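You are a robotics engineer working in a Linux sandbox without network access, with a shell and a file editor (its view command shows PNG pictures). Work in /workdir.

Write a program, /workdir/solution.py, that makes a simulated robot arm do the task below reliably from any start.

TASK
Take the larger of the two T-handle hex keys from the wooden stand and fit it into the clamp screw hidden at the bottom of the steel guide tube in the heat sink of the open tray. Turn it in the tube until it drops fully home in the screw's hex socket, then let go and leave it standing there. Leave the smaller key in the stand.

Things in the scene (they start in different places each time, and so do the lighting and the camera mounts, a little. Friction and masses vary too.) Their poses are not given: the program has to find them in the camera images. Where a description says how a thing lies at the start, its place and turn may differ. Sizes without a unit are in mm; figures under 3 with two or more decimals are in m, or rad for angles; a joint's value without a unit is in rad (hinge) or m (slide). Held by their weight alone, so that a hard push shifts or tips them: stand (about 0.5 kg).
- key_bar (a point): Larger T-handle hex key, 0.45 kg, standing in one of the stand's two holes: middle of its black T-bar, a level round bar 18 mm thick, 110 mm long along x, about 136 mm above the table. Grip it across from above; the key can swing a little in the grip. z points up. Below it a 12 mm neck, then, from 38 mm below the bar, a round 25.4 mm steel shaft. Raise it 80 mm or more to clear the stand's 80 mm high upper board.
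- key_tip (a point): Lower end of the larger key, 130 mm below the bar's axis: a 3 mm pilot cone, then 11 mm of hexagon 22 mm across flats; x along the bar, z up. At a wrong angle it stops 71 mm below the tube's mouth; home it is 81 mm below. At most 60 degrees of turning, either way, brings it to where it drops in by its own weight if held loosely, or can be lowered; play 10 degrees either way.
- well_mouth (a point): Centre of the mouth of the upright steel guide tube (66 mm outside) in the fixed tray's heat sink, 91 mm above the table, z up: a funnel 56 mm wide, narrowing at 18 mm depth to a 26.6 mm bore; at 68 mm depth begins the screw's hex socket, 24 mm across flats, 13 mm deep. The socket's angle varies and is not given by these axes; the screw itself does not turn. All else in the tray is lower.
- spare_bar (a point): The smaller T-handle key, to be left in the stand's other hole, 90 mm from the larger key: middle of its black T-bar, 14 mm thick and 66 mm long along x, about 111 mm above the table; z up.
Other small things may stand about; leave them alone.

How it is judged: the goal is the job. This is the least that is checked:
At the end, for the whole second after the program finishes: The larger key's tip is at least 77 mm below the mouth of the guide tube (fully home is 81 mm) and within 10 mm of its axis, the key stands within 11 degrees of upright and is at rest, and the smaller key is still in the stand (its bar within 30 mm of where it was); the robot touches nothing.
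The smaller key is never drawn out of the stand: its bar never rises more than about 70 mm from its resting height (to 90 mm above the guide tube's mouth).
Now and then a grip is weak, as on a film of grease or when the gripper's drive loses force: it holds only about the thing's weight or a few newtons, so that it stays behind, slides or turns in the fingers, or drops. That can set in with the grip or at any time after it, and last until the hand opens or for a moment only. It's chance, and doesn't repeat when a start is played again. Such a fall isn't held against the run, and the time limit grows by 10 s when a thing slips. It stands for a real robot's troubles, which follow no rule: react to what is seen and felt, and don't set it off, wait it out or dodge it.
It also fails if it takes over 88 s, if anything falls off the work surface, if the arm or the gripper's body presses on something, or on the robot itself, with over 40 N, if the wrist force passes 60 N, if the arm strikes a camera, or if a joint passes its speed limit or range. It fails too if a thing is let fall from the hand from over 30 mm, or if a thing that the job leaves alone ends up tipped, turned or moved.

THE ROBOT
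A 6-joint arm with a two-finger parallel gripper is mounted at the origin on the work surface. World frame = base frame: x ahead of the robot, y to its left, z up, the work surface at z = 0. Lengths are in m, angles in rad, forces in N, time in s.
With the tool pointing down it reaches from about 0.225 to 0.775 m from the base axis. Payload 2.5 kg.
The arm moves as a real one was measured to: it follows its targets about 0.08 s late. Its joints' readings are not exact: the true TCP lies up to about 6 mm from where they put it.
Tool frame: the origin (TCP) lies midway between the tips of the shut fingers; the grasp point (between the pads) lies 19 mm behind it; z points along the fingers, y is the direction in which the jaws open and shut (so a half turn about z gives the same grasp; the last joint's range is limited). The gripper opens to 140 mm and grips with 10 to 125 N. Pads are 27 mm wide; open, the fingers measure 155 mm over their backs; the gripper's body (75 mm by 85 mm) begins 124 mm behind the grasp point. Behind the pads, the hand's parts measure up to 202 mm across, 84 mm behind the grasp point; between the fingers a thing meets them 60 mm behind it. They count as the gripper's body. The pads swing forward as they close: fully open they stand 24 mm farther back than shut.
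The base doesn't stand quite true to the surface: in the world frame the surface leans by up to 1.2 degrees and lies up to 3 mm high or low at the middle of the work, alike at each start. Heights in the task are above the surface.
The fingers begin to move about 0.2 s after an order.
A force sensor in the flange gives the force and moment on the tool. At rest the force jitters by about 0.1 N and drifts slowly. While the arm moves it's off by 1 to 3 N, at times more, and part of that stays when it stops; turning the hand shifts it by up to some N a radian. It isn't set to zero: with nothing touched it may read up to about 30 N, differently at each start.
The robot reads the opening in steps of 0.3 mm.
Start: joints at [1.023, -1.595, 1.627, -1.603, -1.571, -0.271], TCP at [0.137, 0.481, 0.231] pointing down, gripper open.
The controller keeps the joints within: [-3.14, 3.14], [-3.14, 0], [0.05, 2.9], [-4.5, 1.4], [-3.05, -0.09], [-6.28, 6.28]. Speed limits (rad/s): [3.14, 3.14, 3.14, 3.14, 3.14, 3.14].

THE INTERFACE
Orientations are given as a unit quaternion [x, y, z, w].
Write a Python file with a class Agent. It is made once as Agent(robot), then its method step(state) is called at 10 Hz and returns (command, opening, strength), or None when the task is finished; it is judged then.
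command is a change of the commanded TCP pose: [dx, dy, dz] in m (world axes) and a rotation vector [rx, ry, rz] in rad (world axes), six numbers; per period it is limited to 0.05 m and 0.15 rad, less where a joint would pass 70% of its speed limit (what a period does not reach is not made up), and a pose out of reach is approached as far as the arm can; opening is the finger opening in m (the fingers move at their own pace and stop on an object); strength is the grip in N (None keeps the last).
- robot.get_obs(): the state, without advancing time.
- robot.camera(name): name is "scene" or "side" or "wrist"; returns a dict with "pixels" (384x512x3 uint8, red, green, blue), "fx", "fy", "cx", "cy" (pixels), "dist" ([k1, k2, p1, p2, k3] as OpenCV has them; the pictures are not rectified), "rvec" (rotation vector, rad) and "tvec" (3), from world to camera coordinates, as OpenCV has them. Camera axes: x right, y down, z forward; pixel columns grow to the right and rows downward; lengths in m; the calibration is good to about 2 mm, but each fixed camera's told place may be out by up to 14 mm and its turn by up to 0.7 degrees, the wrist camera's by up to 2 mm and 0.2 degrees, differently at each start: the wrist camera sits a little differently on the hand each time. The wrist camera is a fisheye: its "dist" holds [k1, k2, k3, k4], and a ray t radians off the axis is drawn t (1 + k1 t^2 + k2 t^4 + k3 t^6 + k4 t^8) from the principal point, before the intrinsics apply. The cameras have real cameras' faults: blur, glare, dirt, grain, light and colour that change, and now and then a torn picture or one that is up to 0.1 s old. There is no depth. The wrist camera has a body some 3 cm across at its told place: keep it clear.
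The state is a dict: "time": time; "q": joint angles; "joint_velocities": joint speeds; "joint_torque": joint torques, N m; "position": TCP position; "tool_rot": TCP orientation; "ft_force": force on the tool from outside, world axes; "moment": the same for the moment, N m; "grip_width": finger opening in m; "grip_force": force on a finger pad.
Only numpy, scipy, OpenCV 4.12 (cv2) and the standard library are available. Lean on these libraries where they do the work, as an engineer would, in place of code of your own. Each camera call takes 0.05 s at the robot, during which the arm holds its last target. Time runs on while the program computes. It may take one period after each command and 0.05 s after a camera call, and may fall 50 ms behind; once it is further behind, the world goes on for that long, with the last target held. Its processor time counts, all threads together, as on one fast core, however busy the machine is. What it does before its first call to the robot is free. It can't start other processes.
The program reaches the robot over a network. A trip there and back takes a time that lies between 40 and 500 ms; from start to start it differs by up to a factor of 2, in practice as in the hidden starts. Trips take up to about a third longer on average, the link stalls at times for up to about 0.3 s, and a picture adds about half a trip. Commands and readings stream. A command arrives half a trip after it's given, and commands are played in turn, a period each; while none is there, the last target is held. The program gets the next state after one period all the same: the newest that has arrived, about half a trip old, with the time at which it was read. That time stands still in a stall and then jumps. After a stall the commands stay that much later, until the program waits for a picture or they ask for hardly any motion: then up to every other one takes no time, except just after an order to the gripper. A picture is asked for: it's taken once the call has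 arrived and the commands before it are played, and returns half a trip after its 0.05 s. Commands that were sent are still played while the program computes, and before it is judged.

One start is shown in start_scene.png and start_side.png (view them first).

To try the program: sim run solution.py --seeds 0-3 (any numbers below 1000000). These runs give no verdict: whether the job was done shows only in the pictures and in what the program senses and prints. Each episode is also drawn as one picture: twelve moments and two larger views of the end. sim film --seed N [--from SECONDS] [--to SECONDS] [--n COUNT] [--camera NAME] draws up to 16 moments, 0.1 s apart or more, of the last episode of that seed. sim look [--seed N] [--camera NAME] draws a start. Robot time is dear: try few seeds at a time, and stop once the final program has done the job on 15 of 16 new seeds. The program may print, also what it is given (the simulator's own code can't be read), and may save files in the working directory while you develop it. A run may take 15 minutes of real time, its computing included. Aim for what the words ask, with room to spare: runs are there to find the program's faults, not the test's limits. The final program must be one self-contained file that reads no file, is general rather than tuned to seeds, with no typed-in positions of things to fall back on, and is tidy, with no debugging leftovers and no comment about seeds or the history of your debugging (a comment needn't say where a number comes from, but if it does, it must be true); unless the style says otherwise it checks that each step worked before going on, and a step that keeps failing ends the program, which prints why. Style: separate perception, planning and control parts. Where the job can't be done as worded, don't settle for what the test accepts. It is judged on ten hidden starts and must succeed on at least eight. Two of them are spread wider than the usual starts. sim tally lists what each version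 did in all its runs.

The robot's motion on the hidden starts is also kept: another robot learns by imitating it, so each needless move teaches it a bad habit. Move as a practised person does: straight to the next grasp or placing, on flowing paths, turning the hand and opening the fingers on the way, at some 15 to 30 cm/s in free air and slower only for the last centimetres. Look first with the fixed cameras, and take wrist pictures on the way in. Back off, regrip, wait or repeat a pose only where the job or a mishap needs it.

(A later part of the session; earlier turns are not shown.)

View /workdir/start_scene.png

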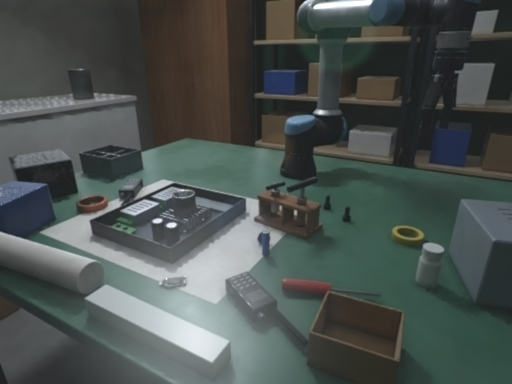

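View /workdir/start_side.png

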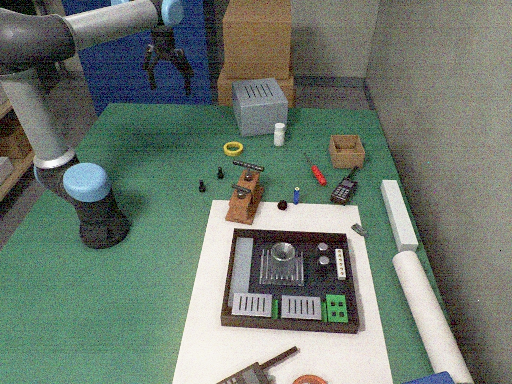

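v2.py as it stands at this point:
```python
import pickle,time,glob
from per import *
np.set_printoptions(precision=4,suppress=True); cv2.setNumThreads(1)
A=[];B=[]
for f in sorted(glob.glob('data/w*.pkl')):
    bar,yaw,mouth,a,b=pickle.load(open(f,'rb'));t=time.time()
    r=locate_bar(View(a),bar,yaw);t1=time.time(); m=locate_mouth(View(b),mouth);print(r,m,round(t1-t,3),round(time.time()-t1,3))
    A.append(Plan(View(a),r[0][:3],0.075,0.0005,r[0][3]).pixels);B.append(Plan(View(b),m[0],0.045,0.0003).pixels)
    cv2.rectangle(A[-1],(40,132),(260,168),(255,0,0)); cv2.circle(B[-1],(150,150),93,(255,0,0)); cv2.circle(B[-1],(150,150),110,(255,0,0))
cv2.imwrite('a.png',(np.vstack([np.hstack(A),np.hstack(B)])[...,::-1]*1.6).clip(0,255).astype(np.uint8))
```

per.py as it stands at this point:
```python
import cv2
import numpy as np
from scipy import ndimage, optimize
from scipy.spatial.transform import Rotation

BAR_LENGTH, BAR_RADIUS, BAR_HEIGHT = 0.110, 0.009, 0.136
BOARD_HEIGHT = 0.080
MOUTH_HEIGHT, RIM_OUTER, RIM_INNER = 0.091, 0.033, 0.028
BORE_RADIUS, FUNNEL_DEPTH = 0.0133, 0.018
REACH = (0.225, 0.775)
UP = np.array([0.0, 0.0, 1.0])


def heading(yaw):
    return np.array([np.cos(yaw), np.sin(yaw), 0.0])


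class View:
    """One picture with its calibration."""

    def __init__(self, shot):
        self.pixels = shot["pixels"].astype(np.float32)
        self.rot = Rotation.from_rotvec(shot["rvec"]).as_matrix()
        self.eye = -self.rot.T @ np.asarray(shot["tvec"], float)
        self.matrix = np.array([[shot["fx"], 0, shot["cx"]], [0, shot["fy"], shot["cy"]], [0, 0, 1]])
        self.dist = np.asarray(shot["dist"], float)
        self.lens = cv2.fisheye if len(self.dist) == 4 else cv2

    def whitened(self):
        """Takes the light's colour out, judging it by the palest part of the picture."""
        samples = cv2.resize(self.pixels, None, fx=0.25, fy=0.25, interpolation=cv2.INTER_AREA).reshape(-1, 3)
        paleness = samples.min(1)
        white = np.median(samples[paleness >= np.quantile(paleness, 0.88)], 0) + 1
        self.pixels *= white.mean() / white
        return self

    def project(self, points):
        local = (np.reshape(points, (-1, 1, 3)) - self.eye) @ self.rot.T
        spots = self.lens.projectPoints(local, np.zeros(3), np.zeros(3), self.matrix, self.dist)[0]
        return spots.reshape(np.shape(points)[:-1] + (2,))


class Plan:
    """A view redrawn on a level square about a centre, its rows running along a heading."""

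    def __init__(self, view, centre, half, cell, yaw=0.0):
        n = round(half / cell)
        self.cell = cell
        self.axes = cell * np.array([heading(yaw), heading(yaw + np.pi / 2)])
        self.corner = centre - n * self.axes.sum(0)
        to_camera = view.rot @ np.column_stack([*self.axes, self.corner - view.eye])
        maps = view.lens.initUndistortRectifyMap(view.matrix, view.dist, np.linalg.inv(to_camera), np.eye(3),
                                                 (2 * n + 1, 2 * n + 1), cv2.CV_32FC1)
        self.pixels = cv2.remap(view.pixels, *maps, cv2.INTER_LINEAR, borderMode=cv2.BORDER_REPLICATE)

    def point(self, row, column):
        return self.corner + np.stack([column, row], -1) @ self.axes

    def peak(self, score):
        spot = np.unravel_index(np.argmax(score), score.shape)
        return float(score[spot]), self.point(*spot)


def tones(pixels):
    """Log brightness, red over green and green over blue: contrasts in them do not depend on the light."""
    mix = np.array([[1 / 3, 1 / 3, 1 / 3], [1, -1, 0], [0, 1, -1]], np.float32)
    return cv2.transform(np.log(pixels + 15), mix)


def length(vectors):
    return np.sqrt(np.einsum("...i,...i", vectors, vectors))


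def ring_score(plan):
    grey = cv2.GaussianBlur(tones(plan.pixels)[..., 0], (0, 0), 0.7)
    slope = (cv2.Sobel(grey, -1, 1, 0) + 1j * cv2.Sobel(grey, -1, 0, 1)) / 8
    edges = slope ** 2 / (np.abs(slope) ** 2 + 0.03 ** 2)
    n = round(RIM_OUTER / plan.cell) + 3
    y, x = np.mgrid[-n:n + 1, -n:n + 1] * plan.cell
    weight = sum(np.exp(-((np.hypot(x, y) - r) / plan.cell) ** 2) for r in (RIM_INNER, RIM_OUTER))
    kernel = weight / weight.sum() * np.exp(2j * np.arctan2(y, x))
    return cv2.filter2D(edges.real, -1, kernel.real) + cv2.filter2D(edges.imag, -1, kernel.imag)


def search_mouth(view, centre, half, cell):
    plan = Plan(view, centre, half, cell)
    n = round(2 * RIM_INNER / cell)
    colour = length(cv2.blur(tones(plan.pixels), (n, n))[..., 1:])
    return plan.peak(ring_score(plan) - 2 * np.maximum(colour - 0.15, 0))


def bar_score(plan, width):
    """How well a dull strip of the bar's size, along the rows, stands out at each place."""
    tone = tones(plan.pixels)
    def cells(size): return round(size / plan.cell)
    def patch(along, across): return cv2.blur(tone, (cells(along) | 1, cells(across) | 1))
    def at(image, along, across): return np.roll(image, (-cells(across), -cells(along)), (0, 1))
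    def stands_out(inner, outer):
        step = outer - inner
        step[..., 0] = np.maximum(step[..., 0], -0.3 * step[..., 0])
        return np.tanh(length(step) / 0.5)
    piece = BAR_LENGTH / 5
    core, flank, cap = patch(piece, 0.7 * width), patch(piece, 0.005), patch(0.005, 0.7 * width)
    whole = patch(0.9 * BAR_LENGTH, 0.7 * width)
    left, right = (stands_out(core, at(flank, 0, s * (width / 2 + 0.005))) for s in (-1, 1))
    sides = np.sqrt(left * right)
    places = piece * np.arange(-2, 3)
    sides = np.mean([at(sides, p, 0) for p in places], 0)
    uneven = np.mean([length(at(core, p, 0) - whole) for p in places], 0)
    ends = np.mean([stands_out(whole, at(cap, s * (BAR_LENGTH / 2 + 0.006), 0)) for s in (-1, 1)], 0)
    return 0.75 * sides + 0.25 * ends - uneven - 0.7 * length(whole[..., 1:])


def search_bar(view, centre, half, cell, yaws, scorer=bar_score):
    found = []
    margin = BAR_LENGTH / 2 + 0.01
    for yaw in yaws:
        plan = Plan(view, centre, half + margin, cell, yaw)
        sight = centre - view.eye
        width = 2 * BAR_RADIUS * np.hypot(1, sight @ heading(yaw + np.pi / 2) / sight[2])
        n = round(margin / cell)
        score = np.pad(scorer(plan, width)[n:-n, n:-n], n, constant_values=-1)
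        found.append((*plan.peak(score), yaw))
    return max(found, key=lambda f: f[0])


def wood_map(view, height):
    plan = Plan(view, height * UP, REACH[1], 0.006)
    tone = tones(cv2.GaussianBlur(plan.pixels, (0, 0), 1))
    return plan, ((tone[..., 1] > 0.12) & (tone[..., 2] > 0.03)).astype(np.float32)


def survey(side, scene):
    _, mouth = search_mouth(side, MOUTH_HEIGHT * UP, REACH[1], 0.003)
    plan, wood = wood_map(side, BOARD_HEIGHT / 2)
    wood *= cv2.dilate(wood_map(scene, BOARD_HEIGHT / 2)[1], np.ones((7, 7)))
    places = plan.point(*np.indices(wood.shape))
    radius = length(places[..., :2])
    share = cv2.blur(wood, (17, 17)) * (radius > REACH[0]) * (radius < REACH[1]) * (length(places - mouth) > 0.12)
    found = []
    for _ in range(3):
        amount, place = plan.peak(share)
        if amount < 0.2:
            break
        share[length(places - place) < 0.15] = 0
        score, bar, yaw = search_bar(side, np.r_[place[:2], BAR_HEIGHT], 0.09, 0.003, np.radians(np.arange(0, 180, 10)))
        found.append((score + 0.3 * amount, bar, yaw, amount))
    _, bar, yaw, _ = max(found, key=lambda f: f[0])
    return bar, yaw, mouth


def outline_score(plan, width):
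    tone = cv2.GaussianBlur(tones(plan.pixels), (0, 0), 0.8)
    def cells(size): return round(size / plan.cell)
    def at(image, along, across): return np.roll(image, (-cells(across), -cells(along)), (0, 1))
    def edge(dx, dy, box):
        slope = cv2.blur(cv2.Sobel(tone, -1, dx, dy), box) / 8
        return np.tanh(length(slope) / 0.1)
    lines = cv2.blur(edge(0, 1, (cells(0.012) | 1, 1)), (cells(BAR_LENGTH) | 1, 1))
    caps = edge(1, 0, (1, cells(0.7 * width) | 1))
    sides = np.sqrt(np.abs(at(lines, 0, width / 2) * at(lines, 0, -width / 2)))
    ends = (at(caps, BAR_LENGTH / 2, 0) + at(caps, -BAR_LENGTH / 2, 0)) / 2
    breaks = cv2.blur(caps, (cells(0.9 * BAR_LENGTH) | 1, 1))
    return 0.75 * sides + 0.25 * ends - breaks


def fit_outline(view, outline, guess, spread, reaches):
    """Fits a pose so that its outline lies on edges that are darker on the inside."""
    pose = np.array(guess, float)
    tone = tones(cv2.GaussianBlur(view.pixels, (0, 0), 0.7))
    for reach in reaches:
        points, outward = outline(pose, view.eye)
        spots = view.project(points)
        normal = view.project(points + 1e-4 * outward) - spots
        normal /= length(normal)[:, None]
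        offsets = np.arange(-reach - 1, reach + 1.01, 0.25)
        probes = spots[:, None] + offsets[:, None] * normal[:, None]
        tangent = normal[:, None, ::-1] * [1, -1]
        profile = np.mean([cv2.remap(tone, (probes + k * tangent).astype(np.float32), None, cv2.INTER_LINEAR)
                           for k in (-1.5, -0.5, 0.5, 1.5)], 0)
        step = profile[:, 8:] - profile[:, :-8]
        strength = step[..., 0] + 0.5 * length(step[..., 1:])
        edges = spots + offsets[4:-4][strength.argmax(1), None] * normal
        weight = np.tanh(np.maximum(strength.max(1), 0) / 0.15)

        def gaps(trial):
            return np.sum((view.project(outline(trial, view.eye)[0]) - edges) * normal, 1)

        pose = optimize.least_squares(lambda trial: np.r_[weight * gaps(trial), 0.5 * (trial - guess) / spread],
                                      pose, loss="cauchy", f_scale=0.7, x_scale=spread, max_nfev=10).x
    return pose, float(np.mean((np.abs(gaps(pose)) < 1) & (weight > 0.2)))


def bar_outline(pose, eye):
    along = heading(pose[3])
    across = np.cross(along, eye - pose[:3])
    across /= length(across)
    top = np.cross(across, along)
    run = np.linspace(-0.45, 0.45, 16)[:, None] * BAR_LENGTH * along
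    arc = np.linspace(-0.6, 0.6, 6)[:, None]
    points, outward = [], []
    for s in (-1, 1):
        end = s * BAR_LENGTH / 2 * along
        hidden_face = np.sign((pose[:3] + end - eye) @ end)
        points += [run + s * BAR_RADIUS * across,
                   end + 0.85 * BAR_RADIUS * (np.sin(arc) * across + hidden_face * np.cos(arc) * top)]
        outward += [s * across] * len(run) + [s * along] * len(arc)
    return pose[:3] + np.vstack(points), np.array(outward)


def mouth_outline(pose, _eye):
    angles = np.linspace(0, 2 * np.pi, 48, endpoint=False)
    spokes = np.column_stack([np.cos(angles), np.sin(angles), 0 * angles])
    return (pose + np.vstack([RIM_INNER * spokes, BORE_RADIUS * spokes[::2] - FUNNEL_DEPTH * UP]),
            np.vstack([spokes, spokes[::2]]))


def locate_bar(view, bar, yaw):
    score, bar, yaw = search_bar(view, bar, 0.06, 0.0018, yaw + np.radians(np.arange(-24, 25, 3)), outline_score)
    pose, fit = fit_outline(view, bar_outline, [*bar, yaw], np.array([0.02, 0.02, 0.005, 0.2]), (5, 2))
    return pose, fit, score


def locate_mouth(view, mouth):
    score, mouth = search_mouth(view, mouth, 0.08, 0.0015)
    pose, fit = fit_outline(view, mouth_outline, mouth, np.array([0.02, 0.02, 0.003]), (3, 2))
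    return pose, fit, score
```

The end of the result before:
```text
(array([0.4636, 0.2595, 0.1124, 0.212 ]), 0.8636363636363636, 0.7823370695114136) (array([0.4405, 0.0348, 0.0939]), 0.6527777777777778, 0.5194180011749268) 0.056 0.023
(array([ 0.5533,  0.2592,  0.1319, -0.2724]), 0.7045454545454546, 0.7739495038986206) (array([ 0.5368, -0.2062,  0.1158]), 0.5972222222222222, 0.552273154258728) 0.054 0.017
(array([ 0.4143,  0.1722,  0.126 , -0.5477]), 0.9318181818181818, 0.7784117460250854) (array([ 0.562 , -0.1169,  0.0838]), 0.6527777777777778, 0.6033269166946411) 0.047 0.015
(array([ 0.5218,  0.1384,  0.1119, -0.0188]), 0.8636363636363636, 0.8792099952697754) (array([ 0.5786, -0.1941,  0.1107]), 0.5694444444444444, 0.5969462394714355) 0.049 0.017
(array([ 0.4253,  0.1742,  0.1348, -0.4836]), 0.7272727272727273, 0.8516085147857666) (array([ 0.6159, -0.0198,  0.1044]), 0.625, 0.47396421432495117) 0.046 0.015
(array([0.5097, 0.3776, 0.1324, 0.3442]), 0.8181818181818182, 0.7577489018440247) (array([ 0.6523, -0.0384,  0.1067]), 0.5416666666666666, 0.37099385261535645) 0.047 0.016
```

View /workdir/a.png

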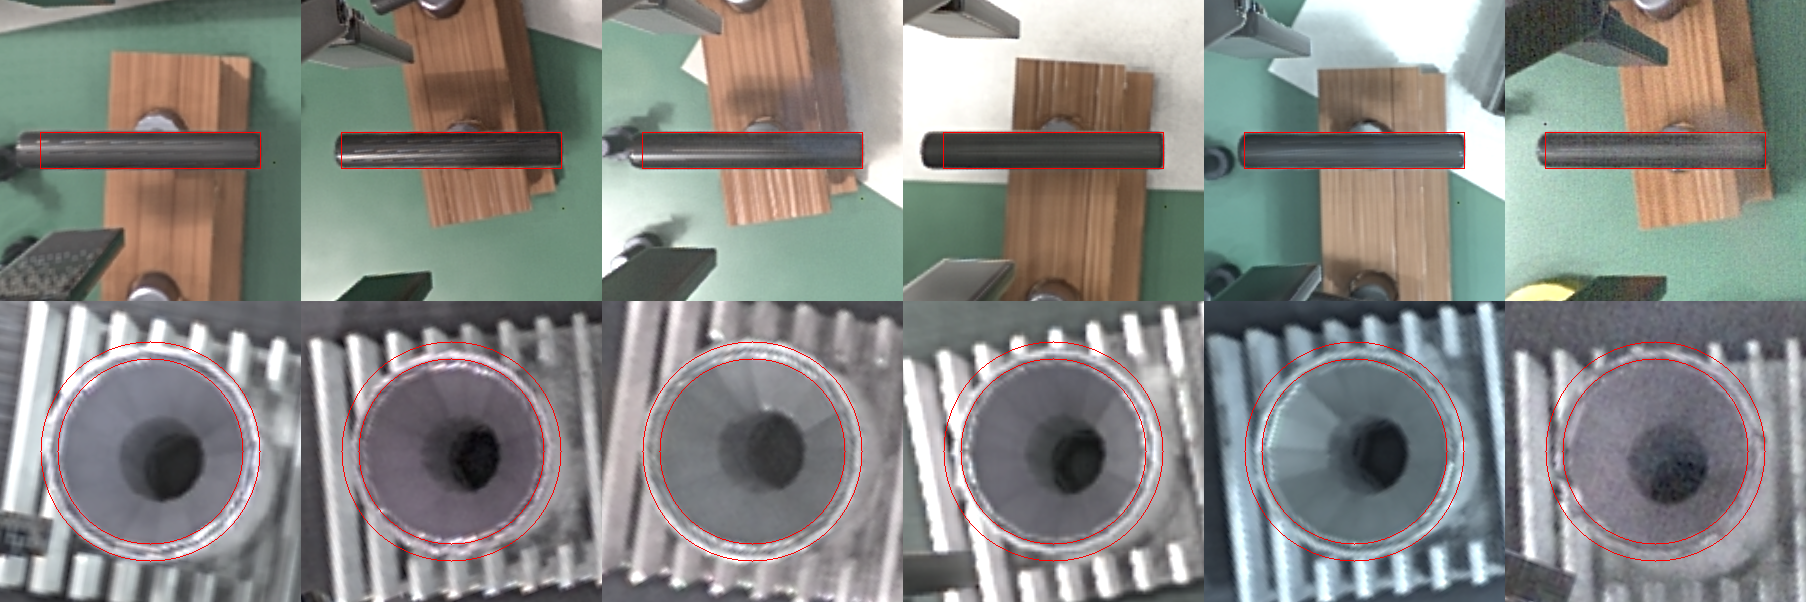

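```bash
cd /workdir; python3 - <<'E'
s=open('per.py').read()
s=s.replace('''        strength = step[..., 0] + 0.5 * length(step[..., 1:])
        edges = spots + offsets[4:-4][strength.argmax(1), None] * normal
''','''        strength = step[..., 0] + 0.5 * length(step[..., 1:])
        steepest = np.argmax(strength * np.exp((profile[:, 8:, 0] + profile[:, :-8, 0]) / 2), 1)
        edges = spots + offsets[4:-4][steepest, None] * normal
''')
s=s.replace('''            return np.sum((view.project(outline(trial, view.eye)[0]) - edges) * normal, 1)
''','''            gap = np.sum((view.project(outline(trial, view.eye)[0]) - edges) * normal, 1)
            return gap - np.average(gap, weights=weight + 1e-6)  # blur swells or shrinks a whole outline
''')
s=s.replace("[0.02, 0.02, 0.005, 0.2]","[0.02, 0.02, 0.002, 0.2]").replace("[0.02, 0.02, 0.003]","[0.02, 0.02, 0.0005]")
open('per.py','w').write(s)
E
python3 v2.py
```

View /workdir/a.png

```text
(array([0.4652, 0.2564, 0.1341, 0.2122]), 0.9318181818181818, 0.7823370695114136) (array([0.4402, 0.0336, 0.0911]), 0.7083333333333334, 0.5194180011749268) 0.044 0.02
(array([ 0.554 ,  0.2582,  0.1378, -0.2777]), 1.0, 0.7739495038986206) (array([ 0.5313, -0.2078,  0.0912]), 0.5416666666666666, 0.552273154258728) 0.04 0.017
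(array([ 0.4146,  0.1711,  0.1359, -0.5487]), 0.8863636363636364, 0.7784117460250854) (array([ 0.5634, -0.1159,  0.0911]), 0.4305555555555556, 0.6033269166946411) 0.038 0.016
(array([ 0.5227,  0.1365,  0.1367, -0.018 ]), 1.0, 0.8792099952697754) (array([ 0.5747, -0.1956,  0.0912]), 0.625, 0.5969462394714355) 0.037 0.017
(array([ 0.4259,  0.1738,  0.1389, -0.4805]), 1.0, 0.8516085147857666) (array([ 0.6144, -0.0202,  0.0911]), 0.5416666666666666, 0.47396421432495117) 0.038 0.017
(array([0.5105, 0.378 , 0.1363, 0.3535]), 1.0, 0.7577489018440247) (array([ 0.6505, -0.0417,  0.0912]), 0.5555555555555556, 0.37099385261535645) 0.036 0.015
```

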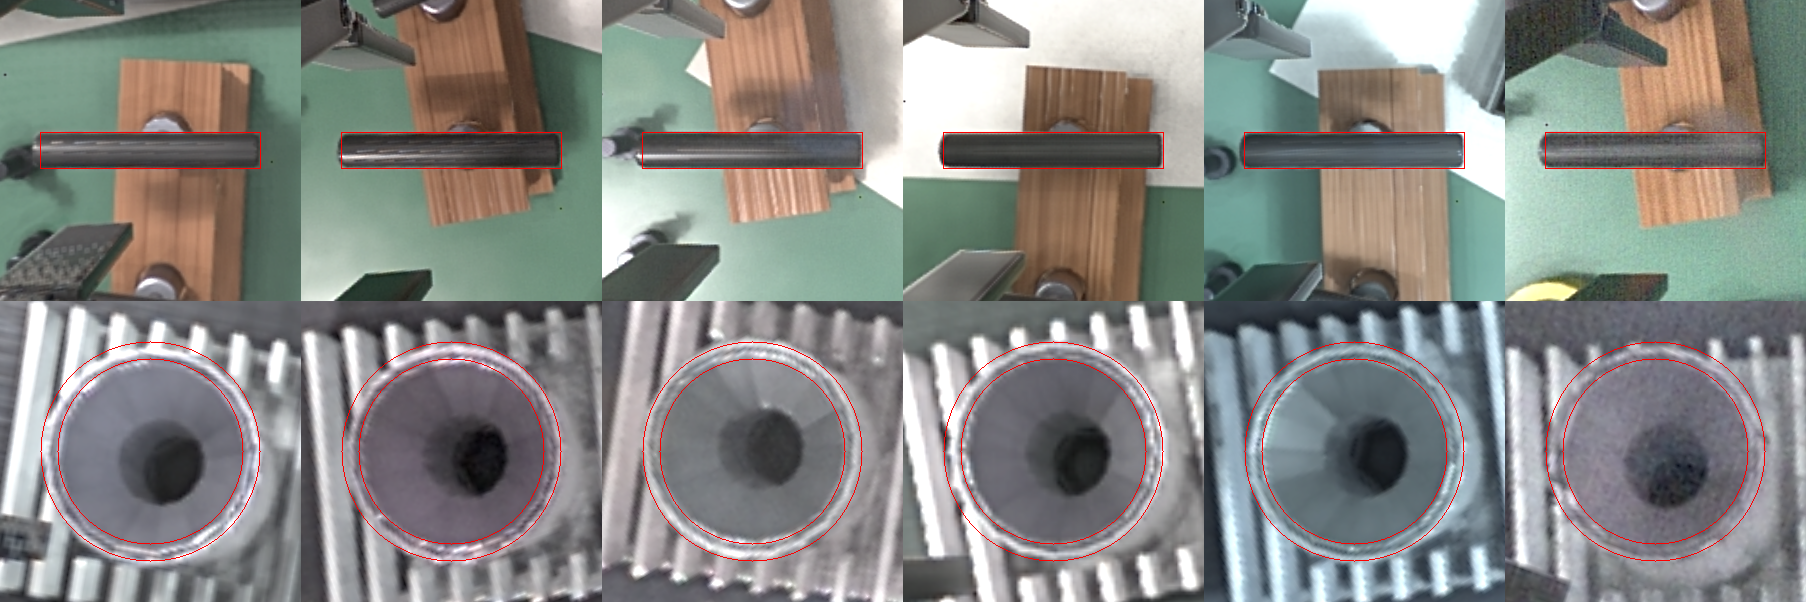

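```bash
cd /workdir; cat > ctl.py <<'E'

KEY_LENGTH=0.130; GRIP_DEPTH=0.028; PERIOD=0.1
def upright(yaw): return Rotation.from_euler("xz", [np.pi, yaw])

class Arm:
    def __init__(s, robot):
        s.robot=robot; s.state=robot.get_obs()
        s.position=s.state["position"].copy(); s.rotation=Rotation.from_quat(s.state["tool_rot"])
        s.opening=0.14; s.strength=40
    def send(s, shift=np.zeros(3), turn=np.zeros(3)):
        s.position=s.position+shift; s.rotation=Rotation.from_rotvec(turn)*s.rotation
        return np.r_[shift,turn], s.opening, s.strength
    def move(s,p,yaw,speed=0.22):
        d=p-s.position; rv=(upright(yaw)*s.rotation.inv()).as_rotvec(); n=int(length(d)/speed/PERIOD)+3
        for k in np.diff((1-np.cos(np.linspace(0,np.pi,n+1)))/2): yield s.send(d*k,rv*k)
    def hold(s,n):
        for _ in range(n): yield s.send()
    def look(s,name):
        v=View(s.robot.camera(name)); s.state=s.robot.get_obs(); return v

class Agent:
    def __init__(s,robot): s.arm=Arm(robot); s.job=s.run()
    def step(s,state):
        s.arm.state=state; return next(s.job,None)
    def run(s):
        a=s.arm
        bar,yaw,mouth=survey(a.look('side').whitened(),a.look('scene').whitened())
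        yaw=(yaw+np.pi/2)%np.pi-np.pi/2
        a.opening=0.08
        yield from a.move(bar+0.055*UP,yaw); yield from a.hold(2)
        pose,fit,sc=locate_bar(a.look('wrist'),bar,yaw); print(pose,fit,sc)
        bar,yaw=pose[:3],pose[3]
        a.opening=0.04
        yield from a.move(bar-GRIP_DEPTH*UP,yaw,0.15)
        a.opening=0
        yield from a.hold(10)
        yield from a.move(a.position+0.135*UP,yaw,0.15)
        yield from a.move(mouth+0.13*UP+0.05*heading(yaw+np.pi/2),yaw); yield from a.hold(2)
        mouth,fit,sc=locate_mouth(a.look('wrist'),mouth); print(mouth,fit,sc)
        f0=a.state['ft_force'].copy()
        z0=mouth[2]+KEY_LENGTH-GRIP_DEPTH
        yield from a.move(np.r_[mouth[:2],z0+0.008],yaw,0.15)
        while a.position[2]>z0-0.09 and length(a.state['ft_force']-f0)<12:
            yield a.send(-UP*(0.003 if a.position[2]>z0-0.06 else 0.001))
        print('depth',z0-a.state['position'][2])
        yield from a.hold(5)
        a.opening=0.023; a.strength=10
        yield from a.hold(8)
        a.look('wrist');a.look('side');a.look('scene')
        m0=a.state['moment'][2]
        for i in range(30):
            yield a.send(turn=-UP*0.06)
            if abs(a.state['moment'][2]-m0)>0.2: break
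        yield from a.hold(5)
        a.opening=0.06
        yield from a.hold(6)
        a.look('wrist');a.look('side');a.look('scene')
        for i in range(6): yield a.send(UP*0.014)
        yield from a.hold(2)
        a.look('wrist');a.look('side');a.look('scene')
E
cat > wrap.py <<'E'


import pickle as _pk
_Agent = Agent
class _Spy:
    def __init__(s, r): s.r=r; s.shots=[]
    def get_obs(s): return s.r.get_obs()
    def camera(s, n):
        c=s.r.camera(n); s.shots.append((n,s.r.get_obs(),c)); return c
class Agent:
    def __init__(s, r): s.spy=_Spy(r); s.a=_Agent(s.spy); s.f=None; s.n=0
    def step(s, st):
        out=s.a.step(st)
        if s.f is None and s.spy.shots:
            k='%07d'%(abs(hash(tuple(np.round(s.spy.shots[0][2]['tvec'],6))))%10**7); print('LOG',k); s.f=open('data/log_%s.pkl'%k,'wb')
        if s.f:
            _pk.dump((st,out,s.a.arm.position.copy(),s.spy.shots[s.n:]),s.f); s.n=len(s.spy.shots); s.f.flush()
        return out
E
cat > go.sh <<'E'
#!/bin/bash
# usage: go.sh seeds files...
seeds=$1; shift
cat "$@" wrap.py > dev.py
sim run dev.py --seeds $seeds > out.txt
awk '/^seed [0-9]+:/{s=$2+0} /LOG/{print "mv data/log_"$2".pkl data/run"s".pkl"}' out.txt | sh
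grep -v "LOG\|printed:" out.txt | sed 's/(forces smoothed.*limit)//'; cat out.txt >> all_out.txt
E
chmod +x go.sh
cat > lg.py <<'E'
import pickle,sys,numpy as np
from scipy.spatial.transform import Rotation as R
def load(s):
    L=[];f=open(f'data/run{s}.pkl','rb')
    try:
        while 1:L.append(pickle.load(f))
    except EOFError: return L
def shots(s): return [x for l in load(s) for x in l[3]]
if __name__=='__main__':
    L=load(sys.argv[1]); t0,t1=(map(float,sys.argv[2:4]) if len(sys.argv)>2 else (0,99))
    f0=L[0][0]['ft_force'];m0=L[0][0]['moment']
    F=lambda v,f:' '.join(f%x for x in v)
    for st,out,p,sh in L:
        if t0<=st['time']<=t1:
            x=R.from_quat(st['tool_rot']).as_matrix()[:,0]
            print('%5.2f'%st['time'],F(st['position']*1e3,'%.1f'),'| d',F((p-st['position'])*1e3,'%.1f'),'| y%.0f'%np.degrees(np.arctan2(x[1],x[0])),'F',F(st['ft_force']-f0,'%.1f'),'M',F(st['moment']-m0,'%.2f'),'w%.1f g%.0f'%(st['grip_width']*1e3,st['grip_force']),out and '>%.0f/%.0f'%(out[1]*1e3,out[2]),*[s[0] for s in sh])
E
./go.sh 1-3 per.py ctl.py; python3 lg.py 1 3 30
```

```text
seed 1: ran (25.12 s, 0.14 s of it while the program computed)
  peaks : {'wrist_N': 44.54, 'joint_speed': 0.19}
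    [ 0.51728584  0.27247989  0.13523355 -0.21974255] 0.9318181818181818 0.779503345489502
    [ 0.56747132 -0.09027684  0.09108737] 0.6527777777777778 0.5434746742248535
    depth 0.0810756573093531
seed 2: ran (24.32 s, 0.12 s of it while the program computed)
  peaks : {'wrist_N': 38.62, 'joint_speed': 0.19}
    [ 0.4597481   0.3066614   0.13938125 -0.03289483] 0.8863636363636364 0.7261978983879089
    [ 0.63985715 -0.15471403  0.09122347] 0.5972222222222222 0.38096946477890015
    depth 0.07805472610585333
seed 3: ran (22.91 s, 0.08 s of it while the program computed)
  peaks : {'wrist_N': 30.6, 'joint_speed': 0.21}
    [0.55126297 0.12585921 0.13857011 0.34512144] 1.0 0.8857566714286804
    [ 0.58449867 -0.21613455  0.09110509] 0.6111111111111112 0.4810636639595032
    depth 0.07756979016262226
seed 1 drawn, picture: /workdir/pics/film_21_1.png
seed 2 drawn, picture: /workdir/pics/film_21_2.png
seed 3 drawn, picture: /workdir/pics/film_21_3.png
3 run
 3.01 460.2 286.2 197.1 | d 56.0 -33.9 -5.9 | y-6 F -6.2 1.3 0.2 M 0.12 0.00 -0.07 w80.1 g0 >80/40
 3.09 474.8 277.4 195.6 | d 43.2 -26.1 -4.6 | y-9 F -5.1 1.0 -2.3 M 0.11 0.01 -0.07 w80.1 g0 >80/40
 3.21 492.0 267.0 193.7 | d 26.0 -15.7 -2.7 | y-14 F -3.3 0.5 -2.0 M 0.13 -0.01 -0.06 w80.1 g0 >80/40
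 3.31 503.4 260.1 192.5 | d 14.6 -8.8 -1.5 | y-16 F -5.7 2.1 -0.5 M 0.13 -0.01 -0.05 w80.1 g0 >80/40
 3.40 511.0 255.5 191.6 | d 7.0 -3.4 -3.8 | y-18 F -4.9 0.4 0.4 M 0.12 -0.03 -0.05 w80.1 g0 >40/40 wrist
 4.07 518.0 251.3 191.0 | d -0.1 3.1 -12.3 | y-20 F -5.0 2.1 -0.5 M 0.18 0.05 -0.04 w80.1 g0 >40/40
 4.17 518.0 251.3 191.0 | d -0.2 6.5 -25.9 | y-20 F -5.5 2.0 -0.8 M 0.18 0.05 -0.03 w80.1 g0 >40/40
 4.27 518.0 251.3 191.0 | d -0.4 10.6 -41.9 | y-20 F -5.4 2.0 -0.6 M 0.18 0.05 -0.04 w80.1 g0 >40/40
 4.37 518.1 251.6 190.1 | d -0.6 14.3 -57.0 | y-20 F -5.5 1.5 0.5 M 0.16 0.05 -0.05 w80.1 g0 >40/40
 4.44 518.1 252.4 187.1 | d -0.7 17.0 -67.6 | y-20 F -5.2 0.5 1.6 M 0.13 0.03 -0.04 w80.1 g0 >40/40
 4.57 518.1 255.2 176.1 | d -0.8 16.5 -65.7 | y-19 F -4.0 1.0 1.2 M 0.14 0.03 -0.04 w57.5 g0 >40/40
 4.67 518.0 258.6 162.4 | d -0.7 13.9 -55.1 | y-17 F -4.2 0.8 -0.3 M 0.16 0.04 -0.04 w40.0 g0 >40/40
 4.75 517.8 261.9 149.2 | d -0.5 10.6 -42.0 | y-16 F -4.4 1.3 1.5 M 0.15 0.04 -0.05 w40.0 g0 >0/40
 4.86 517.5 266.2 132.2 | d -0.2 6.3 -25.0 | y-15 F -4.5 1.6 -0.1 M 0.17 0.05 -0.05 w40.0 g0 >0/40
 4.97 517.2 269.7 118.3 | d 0.1 2.8 -11.0 | y-14 F -5.2 -0.5 -0.1 M 0.17 0.06 -0.07 w40.0 g0 >0/40
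 5.07 517.1 271.6 110.2 | d 0.2 0.9 -3.0 | y-13 F -5.5 0.7 -0.5 M 0.17 0.05 -0.05 w40.0 g0 >0/40
 5.17 517.1 272.4 107.4 | d 0.2 0.1 -0.1 | y-13 F -4.9 1.5 0.6 M 0.16 0.04 -0.05 w40.0 g0 >0/40
 5.27 517.2 272.5 107.2 | d 0.0 0.0 0.1 | y-13 F -4.8 1.8 0.8 M 0.15 0.03 -0.05 w40.0 g0 >0/40
 5.37 517.3 272.4 107.2 | d 0.0 0.0 0.0 | y-13 F -5.3 -3.2 0.7 M -0.67 0.09 -0.04 w19.7 g0 >0/40
 5.47 517.4 272.5 107.4 | d -0.1 -0.0 -0.2 | y-13 F -5.1 1.2 2.5 M 0.15 0.07 -0.06 w16.4 g39 >0/40
 5.57 517.4 272.5 107.4 | d -0.1 -0.0 -0.1 | y-13 F -4.9 1.2 2.7 M 0.15 0.07 -0.05 w16.4 g39 >0/40
 5.67 517.4 272.5 107.4 | d -0.1 -0.0 -0.1 | y-13 F -5.2 1.0 2.6 M 0.15 0.07 -0.05 w16.4 g39 >0/40
 5.76 517.4 272.5 107.4 | d -0.1 -0.0 2.2 | y-13 F -5.1 1.2 2.4 M 0.15 0.08 -0.06 w16.4 g39 >0/40
 5.84 517.4 272.5 107.4 | d -0.1 -0.0 8.9 | y-13 F -4.8 0.9 2.5 M 0.14 0.07 -0.06 w16.4 g39 >0/40
 5.97 517.4 272.5 107.4 | d -0.1 -0.0 19.6 | y-13 F -5.3 1.3 2.6 M 0.14 0.07 -0.06 w16.4 g39 >0/40
 6.07 517.4 272.5 107.4 | d -0.1 -0.0 33.6 | y-13 F -5.1 1.1 2.4 M 0.14 0.08 -0.06 w16.4 g39 >0/40
 6.16 517.1 272.5 107.6 | d 0.2 0.0 49.7 | y-13 F -4.7 1.5 -5.4 M 0.26 -0.09 -0.06 w16.4 g39 >0/40
 6.26 516.7 272.3 109.9 | d 0.6 0.2 64.8 | y-13 F -5.4 1.8 -6.4 M 0.15 0.04 -0.06 w16.4 g39 >0/40
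 6.37 516.7 272.3 117.6 | d 0.5 0.2 74.6 | y-13 F -5.3 0.8 -7.8 M 0.16 0.06 -0.06 w16.4 g39 >0/40
 6.46 516.8 272.3 127.7 | d 0.5 0.1 80.7 | y-13 F -4.7 0.7 -7.7 M 0.17 0.05 -0.06 w16.4 g39 >0/40
 6.56 516.9 272.4 141.9 | d 0.4 0.1 80.6 | y-13 F -4.9 2.2 -6.5 M 0.17 0.05 -0.04 w16.4 g39 >0/40
 6.65 517.0 272.4 156.7 | d 0.3 0.1 76.4 | y-13 F -5.1 0.5 -6.2 M 0.16 0.04 -0.05 w16.4 g39 >0/40
 6.77 517.1 272.4 177.0 | d 0.2 0.1 62.9 | y-13 F -5.0 0.6 -5.3 M 0.17 0.04 -0.05 w16.4 g39 >0/40
 6.87 517.1 272.4 194.2 | d 0.2 0.0 48.0 | y-13 F -4.0 2.0 -6.0 M 0.17 0.04 -0.05 w16.4 g39 >0/40
 6.97 517.2 272.5 210.1 | d 0.6 -2.7 32.0 | y-13 F -5.7 1.7 -4.9 M 0.18 0.05 -0.05 w16.4 g39 >0/40
 7.06 517.2 272.5 222.5 | d 2.1 -10.9 19.0 | y-13 F -4.8 0.4 -5.6 M 0.17 0.05 -0.07 w16.4 g39 >0/40
 7.16 517.2 272.5 232.8 | d 4.4 -24.1 7.8 | y-13 F -5.8 2.4 -5.7 M 0.18 0.07 -0.05 w16.4 g39 >0/40
 7.27 517.2 272.5 239.5 | d 7.6 -42.1 -0.1 | y-13 F -5.1 0.3 -5.3 M 0.17 0.04 -0.07 w16.4 g39 >0/40
 7.37 517.3 271.7 241.5 | d 11.5 -63.4 -3.5 | y-13 F -5.6 1.1 -4.6 M 0.30 0.07 -0.07 w16.4 g39 >0/40
 7.47 517.8 268.0 241.4 | d 15.4 -84.9 -5.1 | y-13 F -5.3 1.7 -5.1 M 0.38 0.15 -0.06 w16.4 g39 >0/40
 7.56 519.2 260.0 240.8 | d 19.0 -104.7 -6.3 | y-13 F -5.6 1.8 -5.6 M 0.41 0.12 -0.06 w16.4 g39 >0/40
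 7.67 522.0 245.0 239.8 | d 21.5 -119.0 -7.3 | y-13 F -5.4 0.5 -5.5 M 0.35 0.12 -0.05 w16.4 g39 >0/40
 7.76 525.0 228.2 238.8 | d 23.7 -131.9 -8.1 | y-13 F -5.1 0.6 -3.3 M 0.35 0.11 -0.05 w16.4 g39 >0/40
 7.86 529.0 206.0 237.3 | d 25.0 -139.0 -8.6 | y-13 F -6.0 1.9 -6.1 M 0.32 0.11 -0.06 w16.4 g39 >0/40
 7.97 534.0 178.4 235.5 | d 24.9 -139.2 -8.6 | y-13 F -4.0 2.2 -5.3 M 0.26 0.09 -0.06 w16.4 g39 >0/40
 8.05 538.2 155.2 234.0 | d 25.3 -141.3 -8.8 | y-13 F -6.8 3.3 -7.0 M 0.24 0.09 -0.05 w16.4 g39 >0/40
 8.17 544.3 121.2 231.8 | d 23.1 -129.3 -8.0 | y-13 F -4.5 0.5 -5.8 M 0.19 0.06 -0.06 w16.4 g39 >0/40
 8.27 549.6 91.6 229.9 | d 21.0 -117.6 -7.3 | y-13 F -6.0 1.3 -5.7 M 0.14 0.05 -0.05 w16.4 g39 >0/40
 8.37 554.7 62.7 227.9 | d 18.2 -102.0 -6.2 | y-13 F -5.8 1.4 -4.3 M 0.10 0.02 -0.05 w16.4 g39 >0/40
 8.47 559.5 35.3 226.1 | d 14.9 -82.8 -4.9 | y-13 F -4.8 0.9 -6.1 M 0.06 0.01 -0.06 w16.4 g39 >0/40
 8.57 563.9 10.6 224.5 | d 11.0 -60.8 -3.5 | y-13 F -4.9 0.7 -6.6 M 0.02 0.00 -0.06 w16.4 g39 >0/40
 8.67 567.7 -10.7 223.0 | d 7.2 -39.5 -2.0 | y-13 F -5.8 0.8 -6.1 M -0.02 -0.01 -0.06 w16.4 g39 >0/40
 8.76 570.5 -26.6 222.0 | d 4.4 -23.6 -1.0 | y-13 F -4.1 0.2 -6.2 M -0.07 -0.02 -0.05 w16.4 g39 >0/40
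 8.87 572.8 -40.2 221.0 | d 1.6 -12.6 -1.4 | y-13 F -5.6 -0.1 -5.6 M -0.07 -0.04 -0.05 w16.4 g39 >0/40 wrist
 9.47 574.6 -50.1 220.4 | d -1.6 -10.1 -4.4 | y-13 F -4.6 1.0 -5.5 M 0.13 0.04 -0.06 w16.4 g39 >0/40
 9.57 574.6 -50.1 220.4 | d -3.4 -20.1 -9.4 | y-13 F -4.6 0.7 -5.5 M 0.14 0.03 -0.05 w16.4 g39 >0/40
 9.67 574.6 -50.1 220.4 | d -5.3 -30.1 -14.4 | y-13 F -4.7 1.1 -5.6 M 0.13 0.04 -0.06 w16.4 g39 >0/40
 9.77 574.4 -51.3 219.9 | d -6.5 -36.3 -17.5 | y-13 F -5.4 1.3 -4.6 M 0.18 0.01 -0.06 w16.4 g39 >0/40
 9.87 573.7 -55.4 217.8 | d -6.2 -34.9 -16.7 | y-13 F -4.5 1.6 -5.3 M 0.25 -0.00 -0.06 w16.4 g39 >0/40
 9.97 572.4 -62.2 214.5 | d -5.0 -28.1 -16.4 | y-13 F -5.2 2.1 -6.4 M 0.41 0.01 -0.06 w16.4 g39 >0/40
10.07 570.7 -71.7 209.7 | d -3.2 -18.5 -14.6 | y-13 F -4.1 1.2 -5.7 M 0.15 0.06 -0.06 w16.4 g39 >0/40
10.17 568.8 -81.1 205.0 | d -1.4 -9.1 -12.9 | y-13 F -4.9 1.2 -4.7 M 0.03 0.07 -0.04 w16.4 g39 >0/40
10.27 567.6 -87.6 201.8 | d -0.1 -2.7 -12.7 | y-13 F -4.5 -0.2 -5.3 M -0.04 0.07 -0.06 w16.4 g39 >0/40
10.35 567.2 -89.9 200.3 | d 0.2 -0.4 -14.2 | y-13 F -4.9 0.0 -4.7 M -0.02 0.04 -0.05 w16.4 g39 >0/40
10.47 567.2 -90.2 197.0 | d 0.3 -0.1 -13.9 | y-13 F -4.4 1.4 -5.2 M 0.13 0.03 -0.04 w16.4 g39 >0/40
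10.57 567.2 -90.2 194.1 | d 0.3 -0.1 -14.0 | y-13 F -5.1 1.2 -6.1 M 0.13 0.04 -0.05 w16.4 g39 >0/40
10.65 567.2 -90.1 191.5 | d 0.3 -0.1 -14.4 | y-13 F -4.8 0.9 -5.6 M 0.13 0.04 -0.05 w16.4 g39 >0/40
10.77 567.2 -90.1 188.0 | d 0.3 -0.1 -13.9 | y-13 F -5.3 0.9 -5.6 M 0.12 0.04 -0.07 w16.4 g39 >0/40
10.87 567.2 -90.2 185.0 | d 0.3 -0.1 -13.9 | y-13 F -5.1 1.3 -5.1 M 0.13 0.02 -0.05 w16.4 g39 >0/40
10.95 567.2 -90.2 182.5 | d 0.3 -0.1 -14.4 | y-13 F -4.9 1.4 -5.1 M 0.13 0.05 -0.07 w16.4 g39 >0/40
11.07 567.2 -90.2 179.1 | d 0.3 -0.1 -14.0 | y-13 F -5.2 1.2 -5.2 M 0.13 0.03 -0.05 w16.4 g39 >0/40
11.17 567.2 -90.2 176.0 | d 0.3 -0.1 -14.0 | y-13 F -4.7 0.4 -5.0 M 0.12 0.02 -0.06 w16.4 g39 >0/40
11.25 567.2 -90.2 173.5 | d 0.3 -0.1 -14.5 | y-13 F -4.9 0.7 -5.4 M 0.13 0.04 -0.06 w16.4 g39 >0/40
11.37 567.2 -90.1 170.1 | d 0.3 -0.1 -14.0 | y-13 F -3.9 1.4 -4.7 M 0.20 -0.07 -0.05 w16.4 g39 >0/40
11.47 567.2 -90.1 167.0 | d 0.3 -0.2 -14.0 | y-13 F -3.9 0.7 -5.4 M 0.20 -0.07 -0.06 w16.4 g39 >0/40
11.57 567.2 -90.1 164.1 | d 0.3 -0.2 -14.0 | y-13 F -4.6 1.0 -5.8 M 0.19 -0.05 -0.05 w16.4 g39 >0/40
11.67 567.2 -90.1 161.1 | d 0.3 -0.1 -14.0 | y-13 F -5.4 0.0 -5.1 M 0.21 -0.03 -0.07 w16.4 g39 >0/40
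11.74 567.2 -90.1 158.8 | d 0.3 -0.2 -14.8 | y-13 F -4.1 1.1 -5.5 M 0.25 -0.09 -0.06 w16.4 g39 >0/40
11.87 567.2 -90.1 155.1 | d 0.3 -0.2 -14.0 | y-13 F -5.1 0.6 -5.1 M 0.21 -0.09 -0.07 w16.4 g39 >0/40
11.97 567.2 -90.1 152.1 | d 0.3 -0.2 -14.0 | y-13 F -4.0 0.3 -5.1 M 0.20 -0.08 -0.06 w16.4 g39 >0/40
12.07 567.2 -90.1 149.1 | d 0.3 -0.2 -14.0 | y-13 F -4.4 0.6 -5.2 M 0.19 -0.07 -0.06 w16.4 g39 >0/40
12.17 567.2 -90.1 146.0 | d 0.3 -0.2 -13.9 | y-13 F -4.5 1.4 -6.0 M 0.19 -0.04 -0.06 w16.4 g39 >0/40
12.26 567.2 -90.1 143.3 | d 0.3 -0.2 -12.2 | y-13 F -5.0 1.5 -5.0 M 0.18 -0.05 -0.06 w16.4 g39 >0/40
12.37 567.2 -90.1 140.1 | d 0.3 -0.1 -10.0 | y-13 F -5.2 0.7 -5.6 M 0.18 -0.03 -0.07 w16.4 g39 >0/40
12.46 567.2 -90.1 137.3 | d 0.3 -0.1 -8.2 | y-13 F -5.0 1.3 -4.4 M 0.16 -0.04 -0.06 w16.4 g39 >0/40
12.56 567.2 -90.1 134.3 | d 0.3 -0.1 -6.2 | y-13 F -4.5 1.0 -4.7 M 0.16 -0.03 -0.06 w16.4 g39 >0/40
12.67 567.1 -90.1 131.5 | d 0.4 -0.2 -4.4 | y-13 F -4.9 1.6 -4.6 M 0.17 -0.05 -0.06 w16.4 g39 >0/40
12.77 567.1 -90.1 130.4 | d 0.3 -0.2 -4.3 | y-13 F -5.8 0.9 -4.7 M 0.15 -0.02 -0.06 w16.4 g39 >0/40
12.87 567.1 -90.1 129.4 | d 0.4 -0.2 -4.3 | y-13 F -4.8 1.3 -5.4 M 0.16 -0.01 -0.07 w16.4 g39 >0/40
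12.97 567.1 -90.1 128.4 | d 0.3 -0.1 -4.3 | y-13 F -4.7 1.3 -5.2 M 0.15 -0.01 -0.06 w16.4 g39 >0/40
13.07 567.1 -90.1 127.4 | d 0.3 -0.2 -4.3 | y-13 F -4.7 0.9 -5.0 M 0.15 -0.00 -0.06 w16.4 g39 >0/40
13.17 567.1 -90.1 126.4 | d 0.3 -0.2 -4.3 | y-13 F -5.1 1.1 -4.8 M 0.15 -0.00 -0.07 w16.4 g39 >0/40
13.27 567.1 -90.2 125.4 | d 0.3 -0.1 -4.3 | y-13 F -4.5 1.6 -5.1 M 0.15 -0.00 -0.06 w16.4 g39 >0/40
13.35 567.1 -90.1 124.5 | d 0.3 -0.1 -4.5 | y-13 F -4.3 1.1 -4.9 M 0.14 -0.01 -0.06 w16.4 g39 >0/40
13.46 567.1 -90.1 123.5 | d 0.3 -0.1 -4.4 | y-13 F -4.5 1.2 -4.7 M 0.15 -0.00 -0.04 w16.4 g39 >0/40
13.56 567.1 -90.1 122.4 | d 0.4 -0.2 -4.4 | y-13 F -4.5 1.1 -4.9 M 0.14 -0.00 -0.05 w16.4 g39 >0/40
13.67 567.3 -90.2 121.6 | d 0.2 -0.1 -4.5 | y-13 F -4.1 1.3 -1.4 M 0.21 0.01 -0.05 w16.4 g39 >0/40
13.75 567.2 -90.1 120.6 | d 0.3 -0.2 -4.5 | y-13 F -4.3 1.6 -5.5 M 0.28 -0.11 -0.05 w16.4 g39 >0/40
13.86 567.2 -90.1 119.5 | d 0.3 -0.2 -4.4 | y-13 F -4.4 2.0 -6.2 M 0.27 -0.12 -0.06 w16.4 g39 >0/40
13.97 567.2 -90.1 118.4 | d 0.3 -0.2 -4.3 | y-13 F -5.0 1.9 -5.8 M 0.27 -0.12 -0.05 w16.4 g39 >0/40
14.07 567.2 -90.1 117.4 | d 0.3 -0.2 -4.3 | y-13 F -4.8 1.3 -5.0 M 0.26 -0.13 -0.06 w16.4 g39 >0/40
14.17 567.2 -90.1 116.4 | d 0.3 -0.2 -4.3 | y-13 F -4.2 1.5 -4.5 M 0.26 -0.13 -0.06 w16.4 g39 >0/40
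14.27 567.2 -90.1 115.4 | d 0.3 -0.2 -4.3 | y-13 F -4.5 1.3 -5.1 M 0.26 -0.12 -0.06 w16.4 g39 >0/40
14.37 567.2 -90.1 114.4 | d 0.3 -0.2 -4.3 | y-13 F -5.3 1.3 -5.3 M 0.26 -0.12 -0.07 w16.4 g39 >0/40
14.47 567.2 -90.1 113.4 | d 0.3 -0.2 -4.3 | y-13 F -5.1 1.8 -5.9 M 0.25 -0.11 -0.07 w16.4 g39 >0/40
14.57 567.2 -90.1 112.4 | d 0.3 -0.2 -4.3 | y-13 F -5.0 1.5 -5.7 M 0.23 -0.11 -0.05 w16.4 g39 >0/40
14.67 567.6 -90.3 112.0 | d -0.1 -0.0 -3.9 | y-13 F -5.5 1.7 6.5 M 0.36 0.31 -0.05 w16.4 g40 >0/40
14.77 568.0 -90.5 111.8 | d -0.6 0.2 -3.7 | y-13 F -6.4 2.0 15.8 M 0.51 0.70 -0.07 w16.4 g41 >0/40
14.87 568.4 -90.6 111.6 | d -1.0 0.4 -3.6 | y-13 F -9.3 3.1 26.4 M 0.80 1.59 -0.05 w16.4 g42 >0/40
14.97 568.7 -90.7 111.5 | d -1.2 0.4 -3.4 | y-13 F -14.3 4.4 38.5 M 1.27 3.13 -0.07 w16.4 g43 >0/40
15.06 568.7 -90.8 111.4 | d -1.3 0.5 -3.3 | y-13 F -16.5 5.0 43.5 M 1.51 3.94 -0.07 w16.4 g44 >0/40
15.17 568.8 -90.8 111.4 | d -1.3 0.5 -3.3 | y-13 F -16.7 4.7 43.0 M 1.48 3.89 -0.08 w16.4 g44 >23/10
15.27 568.7 -90.8 111.4 | d -1.3 0.5 -3.3 | y-13 F -16.7 4.8 43.0 M 1.47 3.88 -0.08 w16.4 g44 >23/10
15.37 568.8 -90.8 111.4 | d -1.3 0.5 -3.3 | y-13 F -16.5 4.5 43.0 M 1.47 3.89 -0.08 w16.4 g44 >23/10
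15.47 568.8 -90.8 111.4 | d -1.3 0.5 -3.3 | y-13 F -16.4 4.6 42.9 M 1.48 3.88 -0.08 w16.4 g44 >23/10
15.57 568.8 -90.8 111.4 | d -1.3 0.5 -3.3 | y-13 F -16.5 4.7 42.7 M 1.47 3.88 -0.08 w16.4 g44 >23/10
15.67 568.8 -90.8 111.4 | d -1.3 0.5 -3.3 | y-13 F -16.6 4.6 42.8 M 1.47 3.88 -0.08 w16.4 g44 >23/10
15.77 567.6 -90.3 108.7 | d -0.1 0.0 -0.6 | y-13 F -5.0 2.0 -1.2 M 0.15 0.06 -0.06 w23.1 g0 >23/10
15.87 567.5 -90.3 108.2 | d 0.0 -0.0 -0.1 | y-13 F -5.4 0.9 -0.2 M 0.13 0.04 -0.06 w23.1 g0 >23/10
15.97 567.5 -90.3 108.1 | d 0.0 0.0 -0.0 | y-13 F -5.6 1.4 -0.1 M 0.14 0.05 -0.06 w23.1 g0 >23/10 wrist side scene
17.55 567.5 -90.3 108.1 | d -0.0 -0.0 -0.0 | y-13 F -5.7 1.1 -0.0 M 0.14 0.05 -0.06 w23.1 g0 >23/10
17.65 567.5 -90.3 108.1 | d 0.0 0.0 -0.0 | y-13 F -5.7 1.1 -0.1 M 0.14 0.05 -0.07 w23.1 g0 >23/10
17.75 567.5 -90.3 108.1 | d 0.0 0.0 -0.0 | y-13 F -5.4 0.9 0.1 M 0.14 0.05 -0.06 w23.1 g0 >23/10
17.85 567.5 -90.3 108.1 | d -0.0 -0.0 0.0 | y-14 F -4.1 1.4 0.4 M 0.14 0.03 -0.05 w23.1 g0 >23/10
17.95 567.5 -90.3 108.1 | d -0.0 0.0 0.0 | y-17 F -5.3 1.3 -0.3 M 0.15 0.04 -0.05 w23.1 g0 >23/10
18.05 567.5 -90.3 108.1 | d -0.0 -0.0 -0.0 | y-20 F -4.6 1.6 0.1 M 0.15 0.03 -0.04 w23.1 g0 >23/10
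18.15 567.5 -90.3 108.1 | d -0.0 0.0 -0.0 | y-23 F -4.8 1.3 0.5 M 0.08 0.01 -0.03 w23.1 g0 >23/10
18.23 567.5 -90.3 108.1 | d 0.0 0.0 -0.0 | y-26 F -5.6 1.3 0.8 M 0.09 0.06 -0.03 w23.1 g0 >23/10
18.32 567.5 -90.3 108.1 | d 0.0 0.0 0.0 | y-29 F -5.6 1.6 0.9 M 0.09 0.05 -0.03 w23.1 g0 >23/10
18.45 567.5 -90.3 108.1 | d 0.0 0.1 0.0 | y-33 F -6.3 1.8 0.5 M 0.05 -0.01 -0.00 w23.1 g0 >23/10
18.55 567.5 -90.3 108.1 | d -0.0 0.1 -0.0 | y-37 F -5.9 1.8 0.8 M 0.04 0.01 0.01 w23.1 g0 >23/10
18.65 567.5 -90.3 108.1 | d -0.0 0.0 -0.0 | y-40 F -5.2 2.3 0.2 M 0.10 -0.03 0.04 w23.1 g0 >23/10
18.73 567.5 -90.3 108.1 | d -0.0 0.1 -0.0 | y-43 F -5.2 1.1 0.2 M 0.10 -0.07 0.04 w23.1 g0 >23/10
18.85 567.5 -90.3 108.1 | d -0.1 0.1 -0.0 | y-47 F -4.6 3.0 0.9 M 0.08 -0.15 0.17 w23.1 g3 >23/10
18.95 567.5 -90.3 108.1 | d -0.1 0.0 -0.0 | y-51 F -4.7 2.3 -0.3 M 0.06 -0.20 0.36 w23.1 g7 >23/10
19.04 567.5 -90.3 108.1 | d -0.1 0.0 -0.0 | y-54 F -5.3 2.4 -0.1 M 0.05 -0.24 0.54 w23.1 g10 >23/10
19.14 567.6 -90.3 108.2 | d -0.1 0.0 -0.1 | y-57 F -5.3 2.3 0.2 M 0.01 -0.27 0.67 w23.1 g13 >23/10
19.25 567.6 -90.3 108.2 | d -0.1 0.0 -0.1 | y-60 F -4.5 3.0 0.7 M 0.01 -0.29 0.70 w23.1 g13 >23/10
19.35 567.6 -90.3 108.1 | d -0.1 0.1 -0.1 | y-61 F -4.4 3.5 -0.2 M 0.02 -0.30 0.70 w23.1 g13 >60/10
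19.45 567.6 -90.3 108.2 | d -0.1 0.1 -0.1 | y-61 F -4.2 2.9 -0.1 M 0.01 -0.29 0.70 w23.1 g13 >60/10
19.55 567.6 -90.3 108.1 | d -0.1 0.1 -0.1 | y-61 F -4.3 3.3 -0.2 M 0.02 -0.28 0.70 w23.1 g13 >60/10
19.65 567.6 -90.3 108.2 | d -0.1 0.0 -0.1 | y-61 F -4.1 3.1 -0.3 M 0.01 -0.30 0.70 w23.1 g13 >60/10
19.74 567.6 -90.3 108.2 | d -0.1 0.0 -0.1 | y-61 F -4.5 3.0 -0.1 M 0.01 -0.29 0.71 w23.1 g13 >60/10
19.84 567.6 -90.3 108.2 | d -0.1 0.0 -0.1 | y-61 F -4.4 3.0 -0.1 M 0.01 -0.29 0.70 w23.1 g13 >60/10
19.95 567.5 -90.3 108.1 | d -0.0 0.0 14.0 | y-61 F -5.1 3.9 0.1 M 0.21 -0.03 0.10 w41.1 g0 >60/10 wrist side scene
21.51 567.5 -90.3 108.1 | d -0.0 -0.0 28.0 | y-61 F -5.1 3.5 0.0 M 0.21 -0.03 0.10 w60.0 g0 >60/10
21.61 567.5 -90.3 108.1 | d -0.0 -0.0 42.0 | y-61 F -5.3 3.6 0.3 M 0.21 -0.03 0.10 w60.0 g0 >60/10
21.70 567.5 -90.3 108.1 | d 0.0 -0.0 56.0 | y-61 F -5.1 3.6 0.1 M 0.21 -0.04 0.10 w60.0 g0 >60/10
21.81 567.1 -90.1 113.0 | d 0.4 -0.1 65.1 | y-61 F -6.0 4.2 -0.3 M 0.22 -0.03 0.08 w60.0 g0 >60/10
21.91 567.4 -90.3 125.6 | d 0.0 -0.0 66.5 | y-61 F -6.9 3.2 -0.8 M 0.23 -0.04 0.08 w60.0 g0 >60/10
22.00 567.5 -90.3 138.3 | d -0.0 0.0 53.8 | y-61 F -5.8 3.8 -0.6 M 0.21 -0.04 0.10 w60.0 g0 >60/10
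22.08 567.5 -90.3 150.0 | d -0.1 0.0 42.1 | y-61 F -5.4 3.8 -0.4 M 0.21 -0.03 0.08 w60.0 g0 >60/10
22.21 567.5 -90.3 167.5 | d -0.1 0.0 24.6 | y-61 F -5.1 3.9 -0.3 M 0.21 -0.04 0.09 w60.0 g0 None wrist side scene
```

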